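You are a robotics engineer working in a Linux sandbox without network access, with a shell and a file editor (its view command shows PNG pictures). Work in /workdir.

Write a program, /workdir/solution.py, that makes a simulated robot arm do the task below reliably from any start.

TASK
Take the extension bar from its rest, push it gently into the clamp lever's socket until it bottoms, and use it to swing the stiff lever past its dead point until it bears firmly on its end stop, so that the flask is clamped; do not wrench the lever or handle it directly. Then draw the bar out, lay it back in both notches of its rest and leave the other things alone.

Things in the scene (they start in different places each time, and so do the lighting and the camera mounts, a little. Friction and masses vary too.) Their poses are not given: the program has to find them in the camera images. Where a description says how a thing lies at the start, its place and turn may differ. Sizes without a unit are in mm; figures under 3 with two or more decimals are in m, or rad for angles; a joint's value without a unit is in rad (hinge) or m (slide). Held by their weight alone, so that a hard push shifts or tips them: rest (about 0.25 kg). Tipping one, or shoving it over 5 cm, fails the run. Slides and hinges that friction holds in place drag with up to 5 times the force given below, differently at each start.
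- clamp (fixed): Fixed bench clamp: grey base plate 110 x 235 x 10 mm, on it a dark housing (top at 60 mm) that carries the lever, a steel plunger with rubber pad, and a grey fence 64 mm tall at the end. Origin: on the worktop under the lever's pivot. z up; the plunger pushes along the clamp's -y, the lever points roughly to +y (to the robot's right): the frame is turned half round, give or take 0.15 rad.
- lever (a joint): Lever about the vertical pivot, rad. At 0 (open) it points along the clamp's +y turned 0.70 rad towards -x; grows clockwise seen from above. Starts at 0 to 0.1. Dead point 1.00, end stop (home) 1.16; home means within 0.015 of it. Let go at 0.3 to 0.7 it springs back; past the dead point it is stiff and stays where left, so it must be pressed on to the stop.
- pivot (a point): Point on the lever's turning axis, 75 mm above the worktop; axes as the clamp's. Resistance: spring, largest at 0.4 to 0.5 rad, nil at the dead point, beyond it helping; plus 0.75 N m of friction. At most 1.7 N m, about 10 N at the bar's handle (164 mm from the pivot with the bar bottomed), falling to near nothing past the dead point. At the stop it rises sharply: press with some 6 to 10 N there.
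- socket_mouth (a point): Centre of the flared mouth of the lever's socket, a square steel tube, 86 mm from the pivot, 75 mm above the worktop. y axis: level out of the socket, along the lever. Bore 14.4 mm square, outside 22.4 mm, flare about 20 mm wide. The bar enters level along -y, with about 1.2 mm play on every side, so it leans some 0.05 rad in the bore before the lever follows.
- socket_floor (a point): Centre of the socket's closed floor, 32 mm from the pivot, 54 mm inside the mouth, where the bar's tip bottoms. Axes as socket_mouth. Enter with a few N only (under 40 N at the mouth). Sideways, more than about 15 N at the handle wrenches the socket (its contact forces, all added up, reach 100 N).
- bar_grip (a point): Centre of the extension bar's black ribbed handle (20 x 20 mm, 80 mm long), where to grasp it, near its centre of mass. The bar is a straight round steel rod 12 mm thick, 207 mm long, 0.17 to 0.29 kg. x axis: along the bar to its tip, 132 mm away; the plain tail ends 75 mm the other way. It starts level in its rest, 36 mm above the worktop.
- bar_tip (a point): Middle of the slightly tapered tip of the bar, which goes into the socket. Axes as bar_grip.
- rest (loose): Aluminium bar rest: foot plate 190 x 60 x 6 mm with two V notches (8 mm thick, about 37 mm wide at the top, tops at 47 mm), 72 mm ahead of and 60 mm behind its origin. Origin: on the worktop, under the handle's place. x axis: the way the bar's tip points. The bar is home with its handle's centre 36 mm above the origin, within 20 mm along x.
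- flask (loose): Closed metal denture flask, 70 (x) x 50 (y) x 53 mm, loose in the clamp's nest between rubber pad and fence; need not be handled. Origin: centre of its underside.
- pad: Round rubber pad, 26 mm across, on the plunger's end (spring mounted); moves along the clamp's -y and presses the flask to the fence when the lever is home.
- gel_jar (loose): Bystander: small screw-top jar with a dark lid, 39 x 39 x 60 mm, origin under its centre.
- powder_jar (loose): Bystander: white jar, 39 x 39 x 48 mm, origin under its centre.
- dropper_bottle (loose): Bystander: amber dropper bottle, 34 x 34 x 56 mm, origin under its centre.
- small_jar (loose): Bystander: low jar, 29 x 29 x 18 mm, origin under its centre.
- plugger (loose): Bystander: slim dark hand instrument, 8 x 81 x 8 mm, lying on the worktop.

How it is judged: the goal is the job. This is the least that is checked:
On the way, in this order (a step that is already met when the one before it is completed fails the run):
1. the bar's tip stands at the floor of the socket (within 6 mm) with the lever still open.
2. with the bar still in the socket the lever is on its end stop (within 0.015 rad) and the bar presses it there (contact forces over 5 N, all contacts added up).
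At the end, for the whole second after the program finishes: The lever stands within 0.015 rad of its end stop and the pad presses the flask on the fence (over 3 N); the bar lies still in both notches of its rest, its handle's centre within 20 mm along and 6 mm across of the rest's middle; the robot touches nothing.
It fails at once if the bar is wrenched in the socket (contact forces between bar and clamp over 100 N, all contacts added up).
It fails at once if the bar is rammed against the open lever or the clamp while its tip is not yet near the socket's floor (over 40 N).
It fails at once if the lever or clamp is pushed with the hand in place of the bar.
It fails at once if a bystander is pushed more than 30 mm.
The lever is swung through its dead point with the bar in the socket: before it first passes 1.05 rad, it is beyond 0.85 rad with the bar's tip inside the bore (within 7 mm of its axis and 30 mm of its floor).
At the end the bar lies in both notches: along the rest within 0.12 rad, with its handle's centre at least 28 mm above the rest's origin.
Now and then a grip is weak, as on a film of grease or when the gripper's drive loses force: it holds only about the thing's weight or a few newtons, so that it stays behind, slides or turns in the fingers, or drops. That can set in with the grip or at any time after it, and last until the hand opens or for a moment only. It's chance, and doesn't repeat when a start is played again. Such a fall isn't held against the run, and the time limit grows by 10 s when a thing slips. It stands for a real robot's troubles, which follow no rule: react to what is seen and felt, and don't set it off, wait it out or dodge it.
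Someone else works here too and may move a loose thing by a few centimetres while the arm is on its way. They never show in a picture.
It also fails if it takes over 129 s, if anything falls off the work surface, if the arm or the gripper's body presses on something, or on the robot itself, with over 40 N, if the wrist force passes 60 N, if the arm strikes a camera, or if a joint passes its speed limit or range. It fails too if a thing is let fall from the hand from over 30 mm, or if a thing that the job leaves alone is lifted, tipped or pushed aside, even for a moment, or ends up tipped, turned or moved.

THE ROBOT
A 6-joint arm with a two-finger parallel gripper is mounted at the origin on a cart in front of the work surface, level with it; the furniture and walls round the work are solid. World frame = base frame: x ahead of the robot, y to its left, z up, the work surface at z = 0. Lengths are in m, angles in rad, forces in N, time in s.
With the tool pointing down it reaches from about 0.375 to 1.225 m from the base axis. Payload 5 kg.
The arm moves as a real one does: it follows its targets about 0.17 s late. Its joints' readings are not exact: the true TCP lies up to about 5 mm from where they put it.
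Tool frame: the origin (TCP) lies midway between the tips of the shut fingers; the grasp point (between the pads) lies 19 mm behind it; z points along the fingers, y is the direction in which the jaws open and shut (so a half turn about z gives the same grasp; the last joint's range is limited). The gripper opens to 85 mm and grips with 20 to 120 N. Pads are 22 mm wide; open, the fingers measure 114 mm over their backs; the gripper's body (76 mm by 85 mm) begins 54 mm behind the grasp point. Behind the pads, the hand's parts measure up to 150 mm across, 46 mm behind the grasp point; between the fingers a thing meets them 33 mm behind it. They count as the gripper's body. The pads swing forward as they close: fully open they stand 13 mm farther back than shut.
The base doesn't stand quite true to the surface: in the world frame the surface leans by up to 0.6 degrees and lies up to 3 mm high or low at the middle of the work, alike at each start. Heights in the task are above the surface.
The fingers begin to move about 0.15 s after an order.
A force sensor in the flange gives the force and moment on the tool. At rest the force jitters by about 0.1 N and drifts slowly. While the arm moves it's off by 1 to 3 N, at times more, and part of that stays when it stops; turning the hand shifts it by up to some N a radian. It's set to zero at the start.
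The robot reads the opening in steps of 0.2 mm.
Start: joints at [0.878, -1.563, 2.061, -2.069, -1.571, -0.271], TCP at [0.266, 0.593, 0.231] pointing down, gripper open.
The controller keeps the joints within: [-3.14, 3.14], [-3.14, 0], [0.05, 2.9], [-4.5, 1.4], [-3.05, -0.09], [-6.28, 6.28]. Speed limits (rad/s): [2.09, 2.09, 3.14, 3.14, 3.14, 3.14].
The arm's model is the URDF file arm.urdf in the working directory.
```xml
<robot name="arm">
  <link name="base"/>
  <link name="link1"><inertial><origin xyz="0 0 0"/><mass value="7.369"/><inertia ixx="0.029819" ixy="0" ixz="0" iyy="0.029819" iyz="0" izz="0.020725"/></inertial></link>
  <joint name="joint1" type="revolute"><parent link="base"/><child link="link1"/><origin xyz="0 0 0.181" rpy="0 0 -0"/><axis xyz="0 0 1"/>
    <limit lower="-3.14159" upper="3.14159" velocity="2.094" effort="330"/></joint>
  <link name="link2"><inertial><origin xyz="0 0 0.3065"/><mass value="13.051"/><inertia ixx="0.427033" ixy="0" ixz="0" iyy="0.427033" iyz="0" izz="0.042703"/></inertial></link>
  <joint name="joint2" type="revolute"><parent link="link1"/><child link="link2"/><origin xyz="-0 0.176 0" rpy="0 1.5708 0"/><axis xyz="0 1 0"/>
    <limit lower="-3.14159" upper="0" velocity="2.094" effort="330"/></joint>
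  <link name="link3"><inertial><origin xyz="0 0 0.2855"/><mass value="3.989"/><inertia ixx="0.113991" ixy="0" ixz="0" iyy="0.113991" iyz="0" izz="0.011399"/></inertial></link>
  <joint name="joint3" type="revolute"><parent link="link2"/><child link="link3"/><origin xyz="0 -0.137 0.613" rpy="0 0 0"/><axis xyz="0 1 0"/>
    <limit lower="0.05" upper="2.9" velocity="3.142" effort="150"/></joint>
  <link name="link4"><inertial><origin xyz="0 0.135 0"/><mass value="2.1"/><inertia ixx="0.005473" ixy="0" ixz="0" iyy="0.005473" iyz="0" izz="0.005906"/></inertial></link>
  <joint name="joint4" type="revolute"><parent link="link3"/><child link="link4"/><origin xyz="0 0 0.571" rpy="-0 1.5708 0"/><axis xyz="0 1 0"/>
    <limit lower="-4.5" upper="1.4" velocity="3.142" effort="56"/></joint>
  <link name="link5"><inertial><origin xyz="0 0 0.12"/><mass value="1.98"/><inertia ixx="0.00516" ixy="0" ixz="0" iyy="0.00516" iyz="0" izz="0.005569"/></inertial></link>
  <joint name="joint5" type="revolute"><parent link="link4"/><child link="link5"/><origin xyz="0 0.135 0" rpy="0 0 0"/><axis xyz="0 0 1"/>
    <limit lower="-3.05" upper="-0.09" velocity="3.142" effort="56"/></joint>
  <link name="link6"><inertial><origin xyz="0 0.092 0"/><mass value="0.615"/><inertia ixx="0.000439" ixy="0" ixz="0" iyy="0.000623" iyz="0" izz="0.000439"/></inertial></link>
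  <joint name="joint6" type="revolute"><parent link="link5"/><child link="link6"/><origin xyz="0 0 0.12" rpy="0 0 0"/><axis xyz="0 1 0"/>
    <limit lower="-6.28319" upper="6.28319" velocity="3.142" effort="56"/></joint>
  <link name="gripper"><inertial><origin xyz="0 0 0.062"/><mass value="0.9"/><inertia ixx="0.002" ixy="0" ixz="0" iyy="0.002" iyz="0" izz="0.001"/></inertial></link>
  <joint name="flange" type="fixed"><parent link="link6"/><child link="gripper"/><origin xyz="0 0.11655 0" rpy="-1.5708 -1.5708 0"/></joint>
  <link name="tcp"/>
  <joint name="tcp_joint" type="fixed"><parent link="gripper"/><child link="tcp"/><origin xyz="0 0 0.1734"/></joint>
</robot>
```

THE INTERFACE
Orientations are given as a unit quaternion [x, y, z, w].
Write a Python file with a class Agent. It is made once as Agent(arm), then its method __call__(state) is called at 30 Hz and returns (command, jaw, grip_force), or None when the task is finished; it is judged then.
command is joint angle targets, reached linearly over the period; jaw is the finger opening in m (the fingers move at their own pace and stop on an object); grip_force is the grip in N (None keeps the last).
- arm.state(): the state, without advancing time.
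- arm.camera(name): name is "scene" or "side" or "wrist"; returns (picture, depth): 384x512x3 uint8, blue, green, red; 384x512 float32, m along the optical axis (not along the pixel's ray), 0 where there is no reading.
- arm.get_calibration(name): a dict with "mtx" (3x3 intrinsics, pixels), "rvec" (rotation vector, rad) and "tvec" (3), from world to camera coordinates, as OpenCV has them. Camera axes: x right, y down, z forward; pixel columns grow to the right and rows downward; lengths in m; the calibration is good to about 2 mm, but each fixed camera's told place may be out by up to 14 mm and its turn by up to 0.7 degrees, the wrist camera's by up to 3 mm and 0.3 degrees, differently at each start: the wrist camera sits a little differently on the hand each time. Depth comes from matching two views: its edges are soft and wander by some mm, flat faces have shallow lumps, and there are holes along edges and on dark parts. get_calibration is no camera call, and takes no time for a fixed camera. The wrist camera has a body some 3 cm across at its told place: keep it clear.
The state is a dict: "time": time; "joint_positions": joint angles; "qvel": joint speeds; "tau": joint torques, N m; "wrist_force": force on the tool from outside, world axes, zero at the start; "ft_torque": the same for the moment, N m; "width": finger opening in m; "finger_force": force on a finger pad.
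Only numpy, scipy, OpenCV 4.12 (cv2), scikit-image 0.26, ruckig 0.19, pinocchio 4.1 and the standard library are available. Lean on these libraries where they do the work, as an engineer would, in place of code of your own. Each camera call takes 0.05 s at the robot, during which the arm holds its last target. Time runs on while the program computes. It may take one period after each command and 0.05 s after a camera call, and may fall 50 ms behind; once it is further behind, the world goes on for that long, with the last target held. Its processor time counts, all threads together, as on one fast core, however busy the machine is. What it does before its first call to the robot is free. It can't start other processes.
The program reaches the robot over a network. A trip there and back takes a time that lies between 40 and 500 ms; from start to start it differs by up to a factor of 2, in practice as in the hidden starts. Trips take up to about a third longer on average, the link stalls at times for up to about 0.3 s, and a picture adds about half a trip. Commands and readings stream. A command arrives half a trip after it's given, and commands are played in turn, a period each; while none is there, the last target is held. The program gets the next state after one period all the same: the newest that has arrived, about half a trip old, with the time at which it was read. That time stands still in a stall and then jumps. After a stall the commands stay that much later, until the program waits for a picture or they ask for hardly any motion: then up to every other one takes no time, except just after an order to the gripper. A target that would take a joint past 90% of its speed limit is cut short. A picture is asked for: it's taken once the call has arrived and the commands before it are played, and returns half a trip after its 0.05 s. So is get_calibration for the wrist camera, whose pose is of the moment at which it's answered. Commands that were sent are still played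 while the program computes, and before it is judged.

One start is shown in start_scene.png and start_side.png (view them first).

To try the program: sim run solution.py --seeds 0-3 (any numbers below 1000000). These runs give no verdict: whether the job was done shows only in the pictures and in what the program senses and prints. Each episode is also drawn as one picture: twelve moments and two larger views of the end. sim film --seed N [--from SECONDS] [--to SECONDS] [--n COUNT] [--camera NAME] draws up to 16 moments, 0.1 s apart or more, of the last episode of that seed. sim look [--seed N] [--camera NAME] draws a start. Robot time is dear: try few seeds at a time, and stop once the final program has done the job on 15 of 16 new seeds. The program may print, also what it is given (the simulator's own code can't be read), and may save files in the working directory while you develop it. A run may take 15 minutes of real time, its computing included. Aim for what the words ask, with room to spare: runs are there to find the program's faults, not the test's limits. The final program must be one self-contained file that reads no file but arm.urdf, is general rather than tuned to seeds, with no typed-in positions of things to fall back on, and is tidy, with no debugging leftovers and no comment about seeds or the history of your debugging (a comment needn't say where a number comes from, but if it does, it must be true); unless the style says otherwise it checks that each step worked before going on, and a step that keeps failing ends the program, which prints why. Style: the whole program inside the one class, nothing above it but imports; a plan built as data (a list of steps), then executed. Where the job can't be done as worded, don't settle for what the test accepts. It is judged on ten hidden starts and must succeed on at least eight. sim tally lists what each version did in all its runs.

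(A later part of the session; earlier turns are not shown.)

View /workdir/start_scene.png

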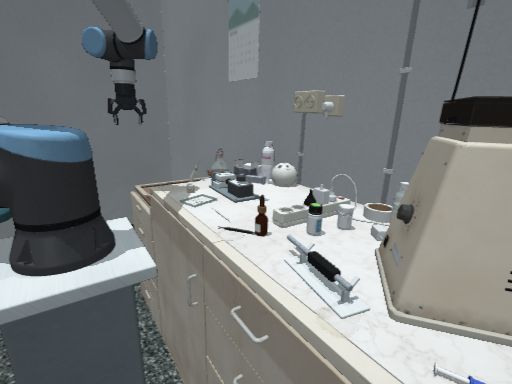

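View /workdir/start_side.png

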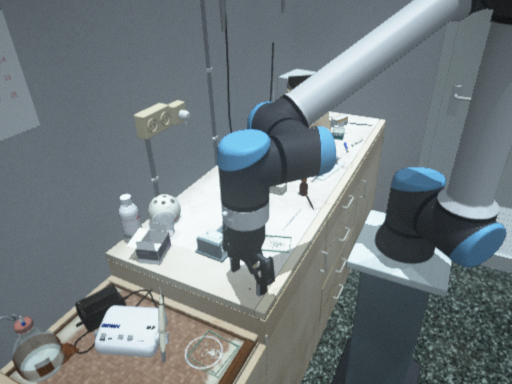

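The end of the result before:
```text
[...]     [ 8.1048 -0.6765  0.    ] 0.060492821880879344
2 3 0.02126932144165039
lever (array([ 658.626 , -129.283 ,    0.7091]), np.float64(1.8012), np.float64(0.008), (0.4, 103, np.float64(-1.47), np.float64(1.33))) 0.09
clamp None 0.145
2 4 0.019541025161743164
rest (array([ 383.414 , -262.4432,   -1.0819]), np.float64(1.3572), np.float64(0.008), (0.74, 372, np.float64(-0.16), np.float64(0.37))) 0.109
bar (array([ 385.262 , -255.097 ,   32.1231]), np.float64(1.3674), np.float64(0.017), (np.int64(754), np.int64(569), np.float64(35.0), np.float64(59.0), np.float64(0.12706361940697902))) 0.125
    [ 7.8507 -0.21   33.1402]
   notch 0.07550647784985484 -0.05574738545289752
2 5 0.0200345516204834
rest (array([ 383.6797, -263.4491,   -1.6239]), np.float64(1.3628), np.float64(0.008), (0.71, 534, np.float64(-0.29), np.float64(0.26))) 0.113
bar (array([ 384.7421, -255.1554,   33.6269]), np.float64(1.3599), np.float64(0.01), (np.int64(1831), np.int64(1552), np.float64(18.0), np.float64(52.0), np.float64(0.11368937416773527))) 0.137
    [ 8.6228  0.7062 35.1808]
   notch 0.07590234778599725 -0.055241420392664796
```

```bash
cd /workdir; cat > dev/p2.py <<'E'
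import sys,time; sys.path.insert(0,'dev')
from u import *
from perc import *
o=[]
for f in (1,2):
  S,L,fx=pickle.load(open(f'data/e1_{f}.pkl','rb'))
  a=Perc();im,dp,cal,st,q=S[0];a.intrinsics=cal['mtx'];a.mount=pin.SE3(np.linalg.inv(fk(st['joint_positions']))@campose(cal))
  v,u=np.mgrid[:384,:512];a.rays=np.stack([u,v,u*0+1],-1)@np.linalg.inv(a.intrinsics).T
  Vs=[a.make_view(im,dp,pin.SE3(fk(st['joint_positions']))) for im,dp,cal,st,q in S]
  sift=cv2.SIFT_create(contrastThreshold=.008);Fe=[]
  for V in Vs:
    flat=(ndimage.maximum_filter(V.height,7)-ndimage.minimum_filter(V.height,7)<.007)&(V.height<.1)&(V.height>-.01)
    k,d=sift.detectAndCompute(V.grey,flat.astype(np.uint8));uv=np.array([p.pt for p in k])-.25
    P=np.stack([ndimage.map_coordinates(cv2.blur(V.points[...,c],(3,3)),uv.T[::-1],order=1) for c in range(3)],1);Fe.append((uv,P,d))
  for i,j in [(0,1),(1,2),(0,2),(0,3),(3,4),(4,5)]:
    m=cv2.BFMatcher(crossCheck=True).match(Fe[i][2],Fe[j][2]);A=Fe[i][1][[x.queryIdx for x in m]];B=Fe[j][1][[x.trainIdx for x in m]]
    k=np.linalg.norm(A-B,axis=1)<.01;A=A[k];B=B[k];E=B-A;k=np.linalg.norm(E-np.median(E,0),axis=1)<.004;A=A[k];E=E[k]
    X=np.c_[A[:,:2]-A[:,:2].mean(0),np.ones(len(A))];c=np.linalg.lstsq(X,E,rcond=None)[0]
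    print(f,i,j,len(A),'mean',c[2]*1e3,'ddx%',c[0]*100,'ddy%',c[1]*100,'res',(X@c-E).std(0)*1e3)
E
OMP_NUM_THREADS=1 python3 dev/p2.py
```

```text
1 0 1 72 mean [ 0.551  -0.4933 -0.6058] ddx% [0.0168 0.0063 0.0555] ddy% [ 0.0036 -0.0948  0.005 ] res [0.3693 0.5102 0.3847]
1 1 2 75 mean [ 1.3497 -1.1471 -0.9318] ddx% [-0.0383  0.2013  0.3815] ddy% [-0.0836  0.1082 -0.1389] res [0.4003 0.4106 0.335 ]
1 0 2 40 mean [ 1.788  -1.7888 -1.5864] ddx% [-0.3013  0.1589  0.3697] ddy% [-0.0406 -0.0948 -0.0123] res [0.4473 0.458  0.4013]
1 0 3 37 mean [-1.6526 -1.181   0.0058] ddx% [ 0.009  -0.3013 -0.0178] ddy% [-0.097   0.3395  0.1794] res [0.3686 0.4004 0.391 ]
1 3 4 34 mean [-1.0807 -0.3896 -0.8343] ddx% [-0.3244 -0.2471 -0.1341] ddy% [0.084  0.1531 0.0501] res [0.493  0.4037 0.3761]
1 4 5 152 mean [ 0.6808 -0.5861 -0.7481] ddx% [-0.1675  0.1056 -0.0364] ddy% [ 0.0391  0.0598 -0.0533] res [0.5103 0.5966 0.4312]
2 0 1 80 mean [ 0.1507 -0.4038 -0.5281] ddx% [-0.0007 -0.0356  0.0384] ddy% [-0.0273 -0.0654 -0.0075] res [0.2883 0.4055 0.4441]
2 1 2 44 mean [ 1.6618 -2.2737 -0.2385] ddx% [-0.0154 -0.034   0.298 ] ddy% [0.0231 0.091  0.1941] res [0.4942 0.3645 0.3591]
2 0 2 45 mean [ 1.9131 -2.6864 -0.8571] ddx% [ 0.0662 -0.1776  0.2474] ddy% [0.125  0.0463 0.2168] res [0.6497 0.7222 0.3983]
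2 0 3 59 mean [-1.6703 -0.756  -0.3379] ddx% [ 0.0003 -0.0097  0.1101] ddy% [0.0876 0.0063 0.0128] res [0.3057 0.4936 0.6547]
2 3 4 71 mean [-1.324  -0.0364 -0.5184] ddx% [0.023  0.0558 0.0704] ddy% [-0.0294 -0.0359 -0.2199] res [0.42   0.567  0.4904]
2 4 5 127 mean [ 0.3597 -0.4008 -0.516 ] ddx% [-0.031   0.0439 -0.0121] ddy% [-0.0106 -0.0517  0.0832] res [0.349  0.4805 0.4356]
```

```bash
cd /workdir; sed -i 's/0.0775, 0.1175/0.068, 0.1175/; s/x, y, 0.010, 0.095/x, y, 0.006, 0.095/' dev/perc.py
cat > dev/e2_body.py <<'E'

import ruckig, pickle, os
class Agent(Perc):
    DT=1/30
    def __init__(s, arm):
        s.arm=arm; s.M=pin.buildModelFromUrdf('arm.urdf'); s.D=s.M.createData(); s.F=s.M.getFrameId('tcp')
        s.g=s.run(); s.jaw=0.085; s.log=[]; s.shots=[]; s.tag=''; s.zero=np.zeros(3)
        s.hold=pin.SE3(np.diag([1.,-1,-1]),np.array([0,0,-.019]))
    def fk(s,q):
        pin.framesForwardKinematics(s.M,s.D,np.array(q)); return s.D.oMf[s.F].copy()
    def send(s,T):
        q=s.q.copy()
        for i in range(30):
            e=pin.log6(s.fk(q).actInv(T)).vector
            if np.abs(e).max()<1e-7:break
            q+=np.linalg.solve(pin.computeFrameJacobian(s.M,s.D,q,s.F),e)
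        s.q=q;s.T=T
        yield
    def wait(s,t):
        for i in range(int(t*30)): yield
    def move(s,T,v=.35,lim=None):
        A=s.T; w=pin.log3(A.rotation.T@T.rotation); d=T.translation-A.translation
        L=max(np.linalg.norm(d),.25*np.linalg.norm(w),1e-6)
        inp=ruckig.InputParameter(1);inp.target_position=[L];inp.max_velocity=[v];inp.max_acceleration=[.8];inp.max_jerk=[5]
        tr=ruckig.Trajectory(1);ruckig.Ruckig(1).calculate(inp,tr)
        for t in np.arange(s.DT,tr.duration+s.DT,s.DT):
            u=tr.at_time(min(t,tr.duration))[0][0]/L
            yield from s.send(pin.SE3(A.rotation@pin.exp3(w*u),A.translation+d*u))
            if lim and np.linalg.norm(s.st['wrist_force']-s.zero)>lim: print('guard',s.tag,u); return True
    def look(s):
        yield from s.wait(.3)
        im,dp=s.arm.camera('wrist'); st=s.arm.state()
        s.shots.append((im,dp,s.cal,st,s.tag,s.mount.homogeneous))
        return s.make_view(im,dp,s.fk(st['joint_positions']))
    def sh(s,n,p): print(n,None if p is None else (np.round(p.translation*1e3,1),round(float(s.heading(p)),4),round(float(p.rotation[2,0]),3),np.array(s.dbg)))
    def run(s):
        s.q=np.array(s.st['joint_positions']);s.T=s.fk(s.q);f=s.frame
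        cal=s.cal=s.arm.get_calibration('wrist');s.intrinsics=cal['mtx']
        s.mount=s.T.actInv(pin.SE3(pin.exp3(np.ravel(cal['rvec'])),np.ravel(cal['tvec'])).inverse())
        v,u=np.mgrid[:384,:512];s.rays=np.stack([u,v,u*0+1],-1)@np.linalg.inv(s.intrinsics).T
        DOWN=pin.SE3(np.diag([1.,-1,-1]),np.zeros(3))
        yield from s.move(f(.55,.22,.28,np.pi/2)*DOWN)
        V=yield from s.look()
        p=s.find_flat(V,s.lever_outline,.085,.010,np.pi/2+.65+np.arange(-.4,.41,.08));s.sh('lever',p)
        c=s.find_flat(V,s.clamp_outline,.010,.005,np.pi/2+np.arange(-.32,.33,.04),p.translation);s.sh('clamp',c)
        ps=[];Vs=[]
        for a in (s.heading(c)+.7-1.16-s.heading(p),0):
            yield from s.move(p*f(yaw=a)*f(-.09,0,.125)*DOWN)
            V=yield from s.look();Vs.append(V)
            ps.append(s.find_flat(V,s.lever_outline,.085,.010,[s.heading(p)],p.translation));s.sh('lever',ps[-1])
        dl=np.linalg.solve((Vs[0].hand.rotation-Vs[1].hand.rotation)[:2,:2],(ps[1].translation-ps[0].translation)[:2]);print('delta',dl*1e3)
        dl=np.r_[dl,0];s.mount.translation=s.mount.translation+dl
        p=ps[1];p.translation=p.translation+V.hand.rotation@dl
        th0=s.heading(c)+.7-s.heading(p);print('theta0',th0)
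        yield from s.move(f(.45,-.25,.24,np.pi/2)*DOWN)
        V=yield from s.look()
        r=s.find_flat(V,s.rest_outline,.006,.003,np.pi/2+np.arange(-.4,.41,.05));s.sh('rest',r)
        yield from s.move(r*f(0.01,0,.12)*DOWN)
        V=yield from s.look()
        r=s.find_flat(V,s.rest_outline,.006,.003,s.heading(r)+np.arange(-.3,.31,.05),r.translation);s.sh('rest',r)
        b=s.fit_bar(V,r*f(z=.036));s.sh('bar',b)
        G=r*f(r.actInv(b).translation[0],0,.036-.019)*DOWN
        s.tag='descend';yield from s.move(G,.15)
        yield from s.wait(.2)
        s.tag='close';s.jaw=0;yield from s.wait(1.5)
        s.tag='lift';yield from s.move(f(z=.11)*G,.15)
        V=yield from s.look()
        b=s.fit_bar(V,V.hand*s.hold);s.hold=V.hand.actInv(b);s.sh('hold',s.hold)
        H=s.hold.inverse()
        s.tag='carry';yield from s.move(f(s.T.translation[0],-.03,.13,np.pi/2)*DOWN)
        yield from s.move(p*f(-.233,0,.13)*H)
        yield from s.move(p*f(-.233,0,.075)*H,.15)
        V=yield from s.look()
        b=s.fit_bar(V,V.hand*s.hold);s.hold=V.hand.actInv(b);s.sh('hold',s.hold);H=s.hold.inverse()
        yield from s.wait(.3);s.zero=s.st['wrist_force']
        s.tag='enter'
        if (yield from s.move(p*f(-.2,0,.075)*H,.008,8)): return
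        if (yield from s.move(p*f(-.169,0,.075)*H,.012,8)): return
        s.tag='bottom';yield from s.move(p*f(-.158,0,.075)*H,.0015,4)
        yield from s.wait(.8);V=yield from s.look()
        x=p.actInv(s.T*s.hold).translation[0]-.002;print('x',x)
        s.tag='back';yield from s.move(p*f(x,0,.075)*H,.005);yield from s.wait(.8)
        s.tag='swing';a=0;w=0
        while a<1.16-th0+.10:
            w+=.1*((.15 if a<1.05-th0 else .015)-w);a+=w/30
            yield from s.send(p*f(yaw=-a)*f(-.055,0,.075,-.03*min(1,a/.06))*f(x+.055)*H)
            if np.linalg.norm(s.st['wrist_force']-s.zero)>(28 if a<1.1-th0 else 20):print('stop',a+th0);break
        yield from s.wait(.8);V=yield from s.look()
        s.tag='unload';yield from s.move(p*f(yaw=th0-1.16)*f(x,0,.075)*H,.01);V=yield from s.look()
        s.tag='draw';yield from s.move(p*f(yaw=th0-1.16)*f(-.235,0,.075)*H,.02,15);V=yield from s.look()
        yield from s.move(f(z=.06)*s.T);yield from s.move(r*f(0,0,.14)*H);V=yield from s.look()
        yield from s.move(r*f(0,0,.08)*H);V=yield from s.look()
        yield from s.wait(.3);s.zero=s.st['wrist_force']
        s.tag='lay';yield from s.move(r*f(0,0,.042)*H,.05);yield from s.move(r*f(0,0,.032)*H,.002,4);yield from s.wait(.8)
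        s.tag='open';s.jaw=.06;yield from s.wait(1);yield from s.move(r*f(0,0,.14)*H,.15);V=yield from s.look()
        s.p=p
    def __call__(s, st):
        s.st=st
        try: next(s.g)
        except Exception as e:
            print(repr(e));n=len(os.listdir('data'))
            pickle.dump((s.shots,s.log),open(f'data/e2_{n}.pkl','wb'))
            return None
        s.log.append((st,s.q.copy(),s.tag))
        return s.q,s.jaw,50
E
cat dev/perc.py dev/e2_body.py > dev/e2.py; sim run dev/e2.py --seeds 0; ls data
```

```text
seed 0: ran (23.21 s, 0.36 s of it while the program computed)
  peaks (forces smoothed over 0.04 s; joint_speed as a share of its limit): {'wrist_N': 14.47, 'joint_speed': 0.44}
  printed:
    lever (array([573.7, 163. ,   4.5]), 1.9241, 0.009, array([  0.86, 245.  ,  -0.59,   0.52]))
    clamp (array([573.8, 159.1,   4.5]), 1.2691, 0.008, array([ 5.80e-01,  3.98e+02, -9.70e-01,  3.50e-01]))
    lever (array([573.8, 159.2,   3.4]), 1.9221, 0.012, array([ 9.30e-01,  6.47e+02, -2.40e-01,  3.30e-01]))
    lever (array([575.5, 158.1,   3.6]), 1.9235, 0.008, array([ 9.10e-01,  5.75e+02, -2.50e-01,  4.10e-01]))
    delta [1.79979113 0.72454669]
    theta0 0.04558152326263909
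    rest (array([ 4.432e+02, -3.043e+02, -1.000e-01]), 1.7832, 0.009, array([ 7.50e-01,  3.44e+02, -3.10e-01,  3.50e-01]))
    rest (array([ 443.6, -304.7,   -1.2]), 1.7876, 0.008, array([ 7.80e-01,  4.64e+02, -3.40e-01,  2.70e-01]))
    bar (array([ 445.2, -312.4,   34.4]), 1.7848, 0.004, array([1.7110000e+03, 1.8080000e+03, 8.0000000e+00, 9.4000000e+01,
           1.2722832e-01]))
    hold (array([ -0.5,   0.8, -15.9]), 0.0022, 0.048, array([5.19700000e+03, 4.64400000e+03, 9.00000000e+00, 1.08000000e+02,
           1.10386442e-01]))
    hold (array([ -1.7,   0.8, -16.5]), 0.0045, 0.258, array([5.43800000e+03, 4.08100000e+03, 1.00000000e+01, 9.80000000e+01,
           1.21214799e-01]))
    guard enter 0.09934060303402334
    StopIteration()
seed 0 drawn, picture: /workdir/pics/film_4_0.png
1 run
e0.pkl
e1_1.pkl
e1_2.pkl
e2_3.pkl
```

```bash
cd /workdir; cat > dev/pl.py <<'E'
import sys; sys.path.insert(0,'dev')
from u import *
S,L=pickle.load(open(sys.argv[1],'rb'))[:2]
t0,t1=(float(sys.argv[2]),float(sys.argv[3])) if len(sys.argv)>2 else (0,999)
last=None
for s,q,tag in L:
    if tag!=last: print(round(s['time'],1),tag,end='; ');last=tag
L=[l for l in L if t0<=l[0]['time']<=t1];t=[l[0]['time'] for l in L]
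T=[fk(l[0]['joint_positions']) for l in L];C=[fk(l[1]) for l in L]
F_=np.array([X[:3,:3].T@(l[0]['wrist_force']-L[0][0]['wrist_force']) for X,l in zip(T,L)]);M_=np.array([X[:3,:3].T@(l[0]['ft_torque']-L[0][0]['ft_torque']) for X,l in zip(T,L)])
plot([('F tool',F_),('M tool',M_),('width',[min(l[0]['width']*1e3,30) for l in L]),('finger',[l[0]['finger_force'] for l in L]),('meas-cmd mm (tool)',[np.clip(X[:3,:3].T@(X[:3,3]-c[:3,3])*1e3,-6,6) for X,c in zip(T,C)]),('pos',[(X[:3,3]-T[0][:3,3])*1e3 for X in T]),('yaw',[np.arctan2(X[1,0],X[0,0]) for X in T])],t,'m1.png',H=190)
S=[s for s in S if t0<=s[3]['time']<=t1][-12:]
if S:
  I=[cv2.putText(cv2.convertScaleAbs(s[0],alpha=1.4),f"{s[3]['time']:.1f} {s[4]}",(5,20),0,.6,(0,0,255),2) for s in S];I+=[I[0]*0]*(-len(I)%3)
  cv2.imwrite('m2.png',np.vstack([np.hstack(I[i:i+3]) for i in range(0,len(I),3)]))
E
python3 dev/pl.py data/e2_3.pkl 10 30
```

View /workdir/m1.png

View /workdir/m2.png

```text
0.0 ; 11.1 descend; 12.9 close; 14.4 lift; 15.8 carry; 20.9 enter;
```

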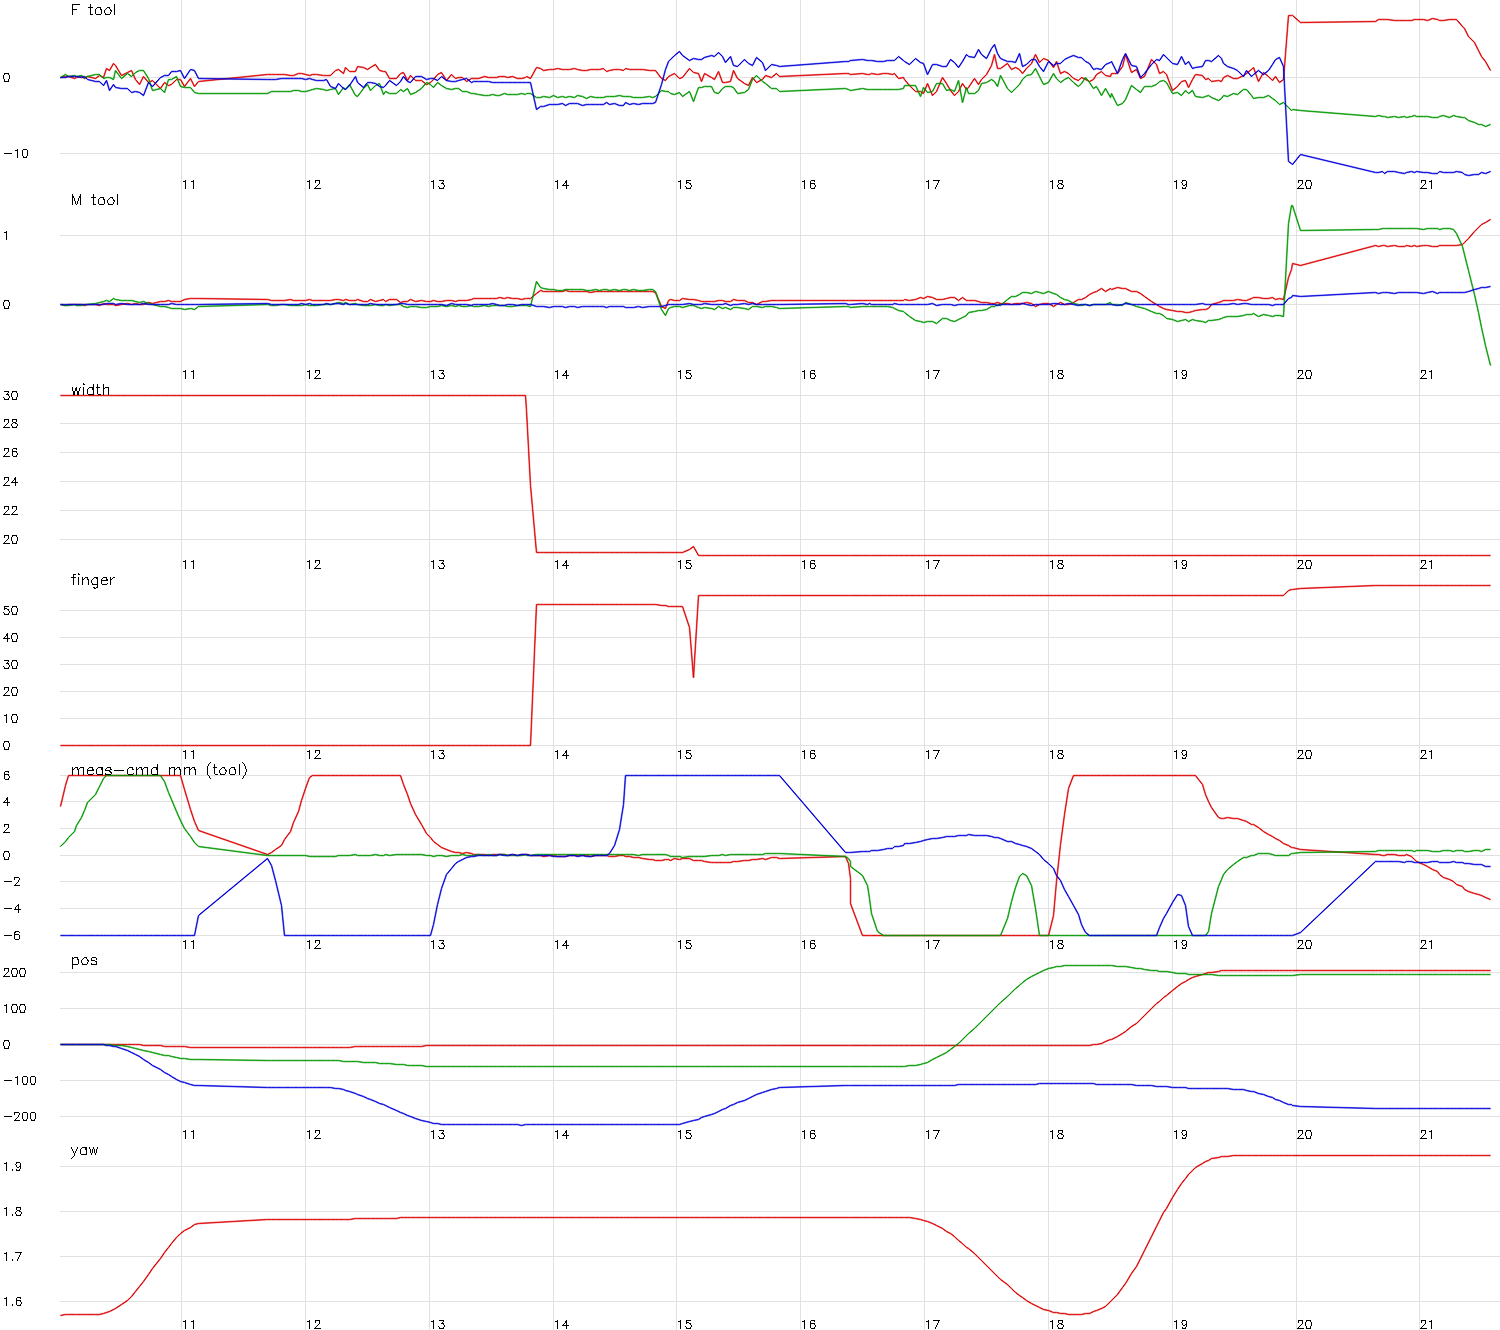

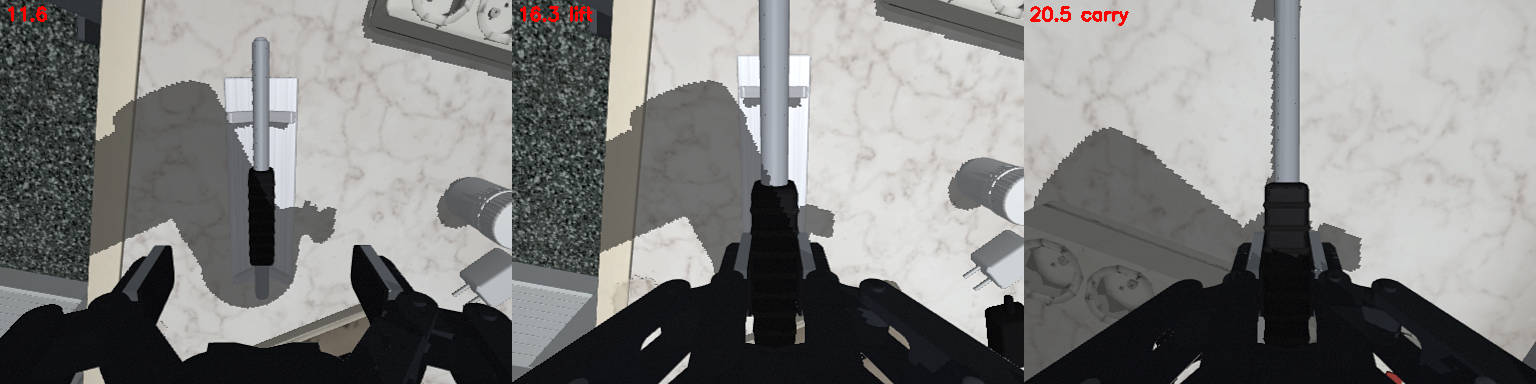

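```bash
cd /workdir; python3 -c "
import sys; sys.path.insert(0,'dev')
from u import *
S,L,fx=pickle.load(open(f'data/e1_1.pkl','rb'))
Ps=[];Cs=[]
for im,dp,cal,st,q in S:
    P=cloud(dp,cal['mtx'],campose(cal));k=(dp>0.18);Ps.append(P[k]);Cs.append(im[k])
P=np.vstack(Ps);P[:,2]-=-.0025*P[:,0]+.0085*P[:,1]+.004
a,h=top(P,np.vstack(Cs),.25,.92,-.55,.45,.001,0.0,.14)
for im in (a,h):
  pt=lambda x,y:(int((.45-y)*1000),int((.92-x)*1000))
  for r in (.086,.293,.308):cv2.circle(im,pt(.575-r*np.cos(1.9235),.158-r*np.sin(1.9235)),3,(255,255,255),-1)
cv2.imwrite('m.png',np.vstack([cv2.convertScaleAbs(a,alpha=1.5),h]))
for y in np.arange(-.1,-.2,-.005):print(round(y,3),[int(1e3*P[(abs(P[:,0]-x)<.005)&(abs(P[:,1]-y)<.0025),2].max(initial=0)) for x in np.arange(.48,.8,.01)])
"; sim film --seed 0 --from 19 --to 22 --n 4 --camera scene
```

View /workdir/m.png

```text
-0.1 [219, 2, 27, 24, 81, 29, 64, 40, 15, 40, 91, 33, 18, 26, 24, 13, 11, 12, 44, 287, 55, 21, 49, 42, 20, 13, 3, 1, 2, 52, 2, 2, 2]
-0.105 [242, 266, 38, 40, 91, 55, 52, 31, 34, 30, 27, 27, 80, 16, 17, 209, 10, 20, 282, 282, 48, 59, 47, 35, 26, 11, 2, 68, 59, 52, 1, 1, 1]
-0.11 [237, 287, 42, 42, 88, 48, 43, 43, 42, 42, 85, 41, 42, 41, 244, 40, 40, 35, 63, 69, 66, 58, 50, 36, 25, 20, 14, 3, 62, 45, 49, 2, 1]
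-0.115 [257, 39, 42, 61, 43, 44, 44, 43, 43, 43, 43, 43, 68, 48, 235, 189, 44, 87, 86, 86, 86, 264, 43, 45, 43, 40, 40, 40, 39, 47, 41, 1, 1]
-0.12 [273, 40, 42, 75, 40, 42, 44, 43, 44, 43, 66, 43, 44, 284, 233, 60, 44, 87, 191, 86, 85, 70, 57, 59, 57, 42, 43, 43, 57, 50, 42, 37, 1]
-0.125 [13, 41, 43, 68, 32, 29, 43, 44, 44, 31, 42, 55, 59, 71, 71, 65, 53, 87, 86, 86, 85, 70, 251, 64, 267, 44, 45, 44, 44, 45, 42, 36, 4]
-0.13 [234, 284, 43, 65, 29, 29, 43, 43, 40, 28, 55, 47, 62, 85, 88, 74, 169, 86, 300, 90, 86, 249, 68, 75, 64, 252, 43, 44, 45, 43, 41, 36, 28]
-0.135 [4, 39, 287, 61, 28, 28, 278, 43, 40, 29, 65, 43, 65, 91, 89, 76, 54, 87, 102, 100, 86, 71, 242, 113, 70, 53, 43, 44, 45, 43, 41, 36, 24]
-0.14 [2, 40, 46, 45, 28, 27, 42, 44, 42, 27, 53, 44, 62, 88, 89, 75, 51, 87, 102, 101, 179, 177, 77, 117, 99, 56, 44, 46, 45, 42, 42, 36, 24]
-0.145 [7, 41, 43, 44, 41, 39, 268, 44, 43, 41, 46, 43, 59, 75, 76, 69, 48, 87, 92, 95, 86, 72, 69, 120, 124, 53, 233, 47, 47, 43, 42, 34, 25]
-0.15 [257, 41, 43, 43, 43, 43, 43, 44, 43, 43, 44, 43, 54, 64, 66, 56, 76, 86, 87, 87, 85, 71, 65, 68, 127, 108, 43, 227, 46, 43, 41, 28, 22]
-0.155 [8, 40, 42, 41, 42, 43, 257, 42, 43, 43, 43, 43, 43, 58, 57, 47, 79, 86, 86, 87, 85, 71, 60, 219, 125, 212, 43, 43, 226, 43, 41, 28, 10]
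-0.16 [2, 28, 262, 33, 31, 28, 38, 40, 40, 41, 41, 41, 41, 41, 43, 43, 42, 87, 85, 85, 275, 62, 48, 46, 46, 130, 204, 42, 220, 43, 41, 31, 21]
-0.165 [9, 24, 21, 1, 25, 26, 25, 23, 24, 25, 1, 20, 2, 4, 29, 10, 160, 69, 16, 73, 20, 43, 34, 40, 210, 129, 128, 35, 40, 223, 39, 21, 20]
-0.17 [7, 12, 34, 12, 14, 14, 243, 9, 11, 11, 16, 17, 1, 1, 17, 19, 21, 35, 1, 87, 1, 45, 26, 0, 23, 199, 127, 38, 0, 32, 202, 25, 14]
-0.175 [6, 250, 28, 4, 7, 6, 8, 7, 7, 8, 3, 5, 3, 1, 247, 10, 14, 24, 53, 53, 1, 1, 37, 15, 11, 190, 122, 118, 20, 14, 0, 0, 13]
-0.18 [5, 246, 2, 1, 2, 1, 1, 1, 1, 2, 2, 1, 0, 2, 3, 6, 4, 143, 34, 77, 1, 0, 18, 11, 8, 12, 43, 115, 99, 1, 204, 0, 9]
-0.185 [4, 12, 2, 3, 1, 2, 1, 1, 1, 2, 1, 1, 2, 1, 1, 1, 2, 134, 32, 0, 35, 0, 1, 16, 1, 3, 5, 105, 87, 8, 4, 7, 3]
-0.19 [2, 7, 1, 1, 2, 2, 2, 2, 1, 1, 1, 1, 1, 1, 234, 1, 1, 131, 17, 0, 59, 1, 0, 53, 2, 2, 2, 97, 76, 72, 2, 1, 1]
-0.195 [2, 5, 1, 2, 1, 1, 1, 1, 2, 1, 1, 1, 1, 2, 1, 1, 1, 1, 7, 17, 17, 0, 13, 4, 11, 1, 2, 173, 95, 57, 1, 1, 0]
picture: /workdir/pics/part_0_0.png
```

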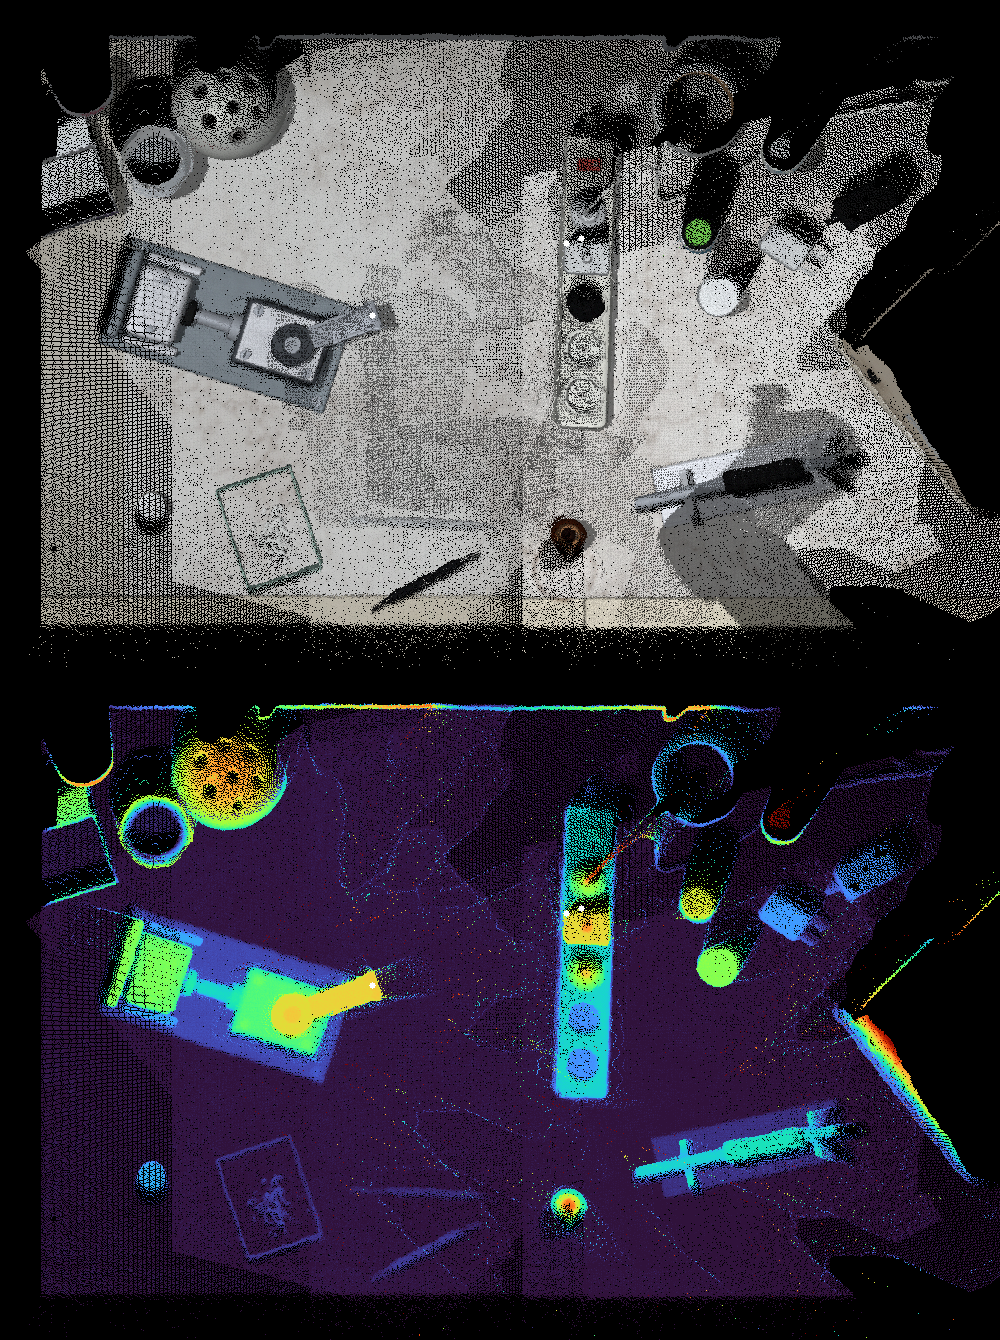

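```bash
cd /workdir; sed -i 's/s.move(p\*f(-.158,0,.075)\*H,.0015,4)/s.move(p*f(-.158,0,.075)*H,.001,4)/' dev/e2_body.py; cat dev/perc.py dev/e2_body.py > dev/e2.py; sim run dev/e2.py --seeds 1; python3 dev/pl.py data/e2_4.pkl 20 90
```

View /workdir/m1.png

View /workdir/m2.png

```text
seed 1: ran (78.45 s, 0.44 s of it while the program computed)
  peaks (forces smoothed over 0.04 s; joint_speed as a share of its limit): {'wrist_N': 25.65, 'joint_speed': 0.42}
  printed:
    lever (array([528.3, 235.1,   3.9]), 2.3864, 0.006, array([  0.9 , 327.  ,   0.  ,   0.49]))
    clamp (array([528.4, 234.3,   3.9]), 1.7553, 0.008, array([  0.55, 453.  ,  -0.71,   0.51]))
    lever (array([528. , 235.3,   3. ]), 2.3782, 0.006, array([ 9.20e-01,  6.57e+02, -1.50e-01,  4.00e-01]))
    lever (array([529.9, 232.7,   3.1]), 2.3843, 0.004, array([ 9.00e-01,  5.95e+02, -3.40e-01,  4.10e-01]))
    delta [1.14059697 2.89266385]
    theta0 0.07102872181298059
    rest (array([ 386.8, -258. ,   -1. ]), 1.358, 0.008, array([ 7.60e-01,  3.81e+02, -2.20e-01,  3.40e-01]))
    rest (array([ 387. , -258. ,   -1.8]), 1.3615, 0.009, array([ 8.00e-01,  4.62e+02, -3.20e-01,  3.40e-01]))
    bar (array([ 390. , -245.5,   34. ]), 1.3607, 0.002, array([1.89900000e+03, 1.77700000e+03, 3.50000000e+01, 1.04000000e+02,
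           1.22489785e-01]))
    hold (array([ -8.1,   0.3, -18.2]), -0.0007, 0.0, array([4.43100000e+03, 5.30600000e+03, 2.10000000e+01, 9.70000000e+01,
           1.15446795e-01]))
    hold (array([ -8.1,   0.2, -18.2]), 0.0009, 0.001, array([4.46400000e+03, 5.35500000e+03, 1.70000000e+01, 6.10000000e+01,
           1.15412631e-01]))
    guard bottom 0.5259870785796605
    x -0.16521414213562374
    stop 1.2295287218129711
    guard lay 0.7693333333333326
    StopIteration()
seed 1 drawn, picture: /workdir/pics/film_5_1.png
1 run
0.0 ; 11.7 descend; 13.6 close; 15.2 lift; 16.5 carry; 21.9 enter; 28.8 bottom; 35.7 back; 37.6 swing; 54.7 unload; 58.2 draw; 68.3 lay; 73.9 open;
```

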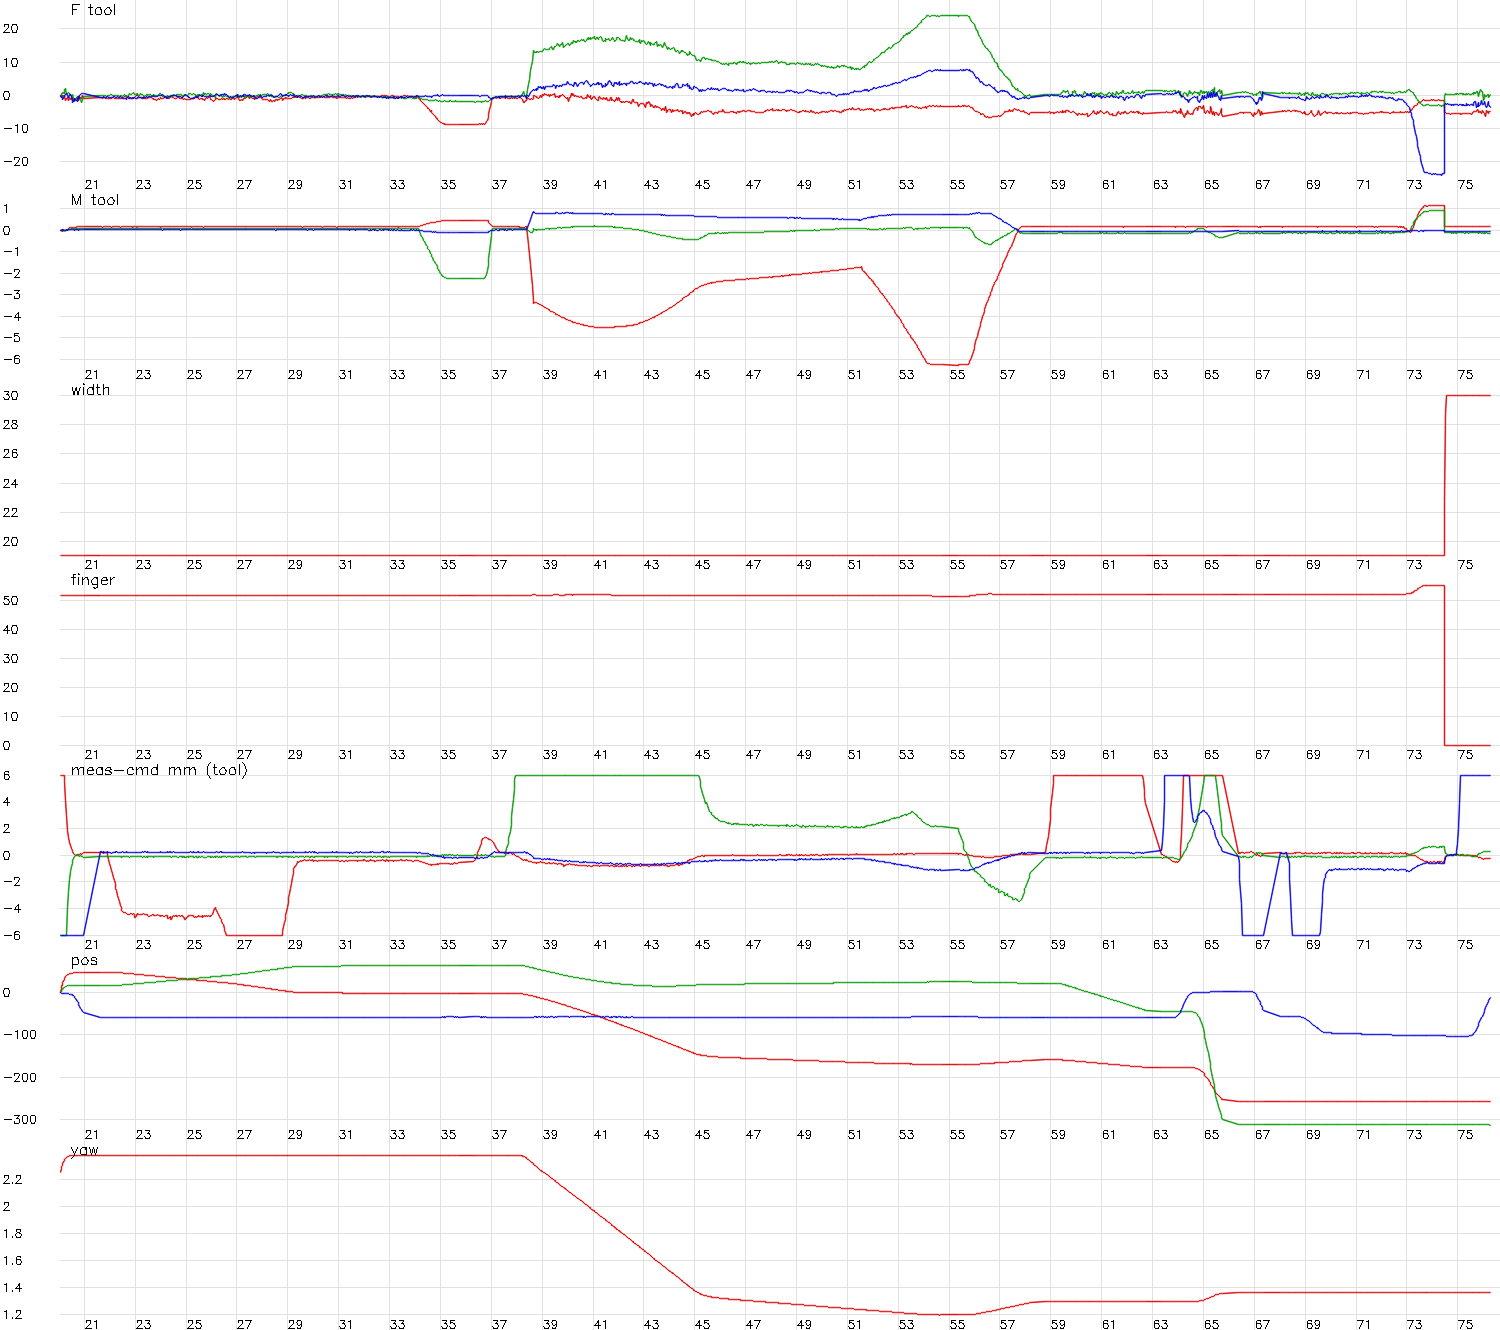

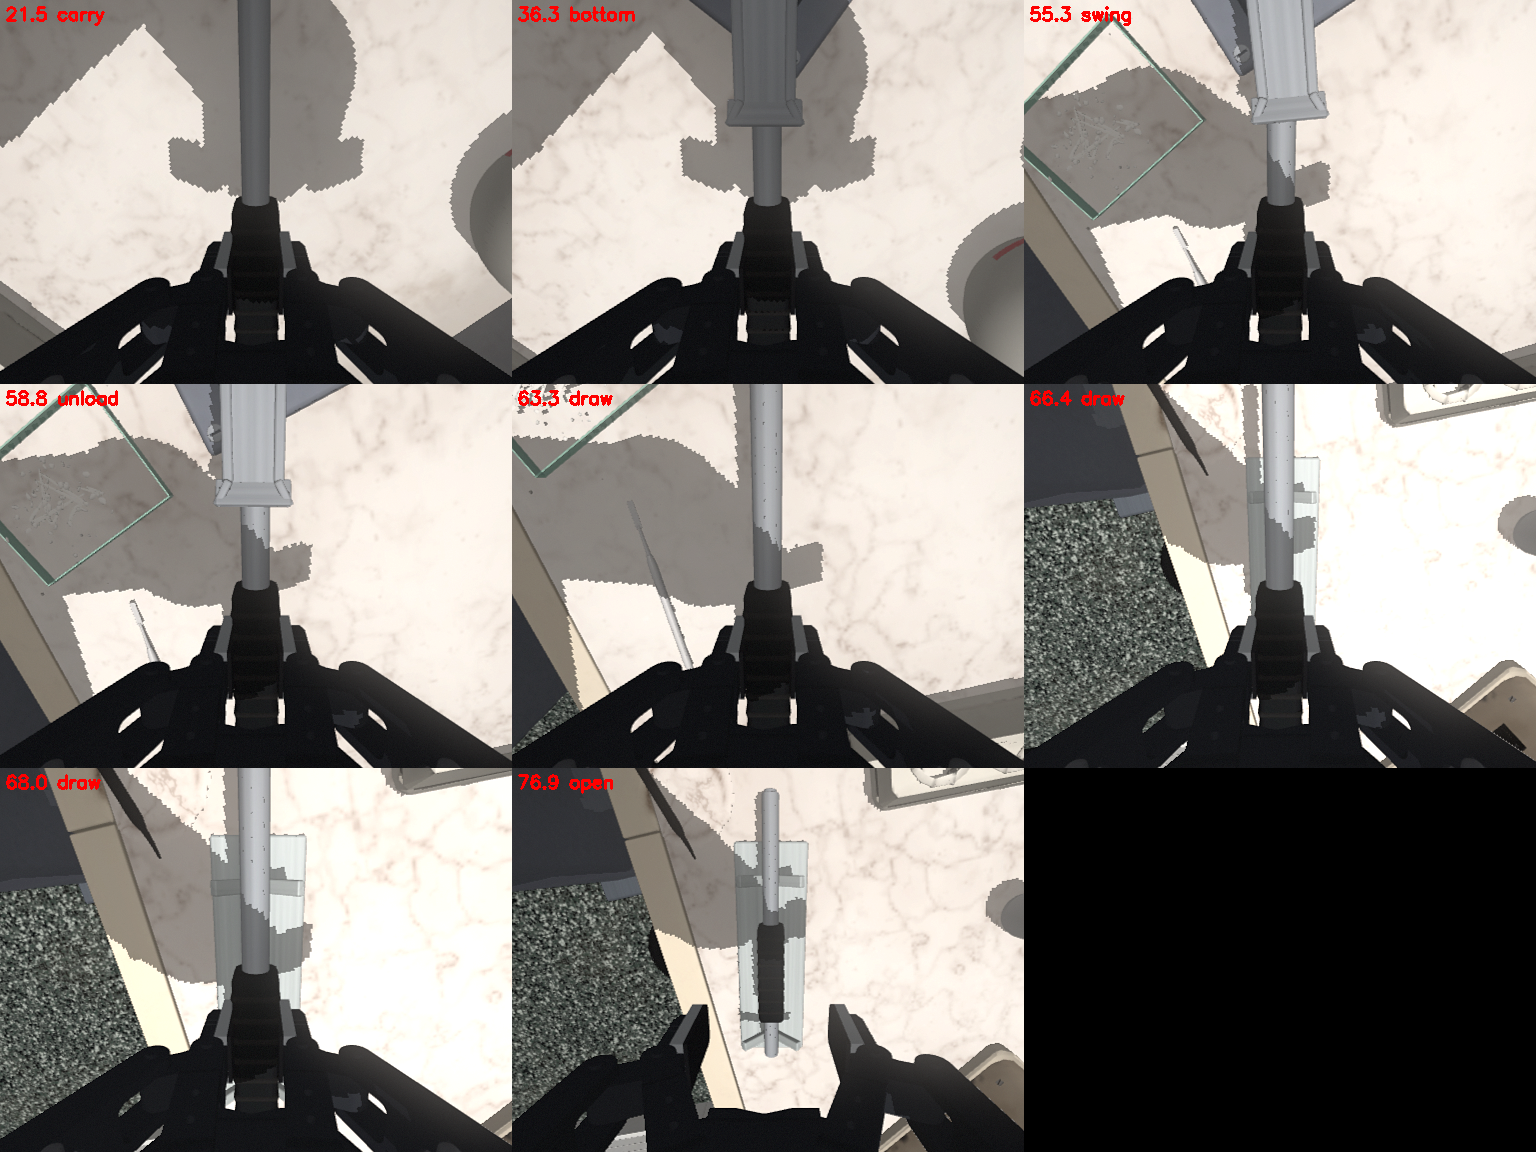

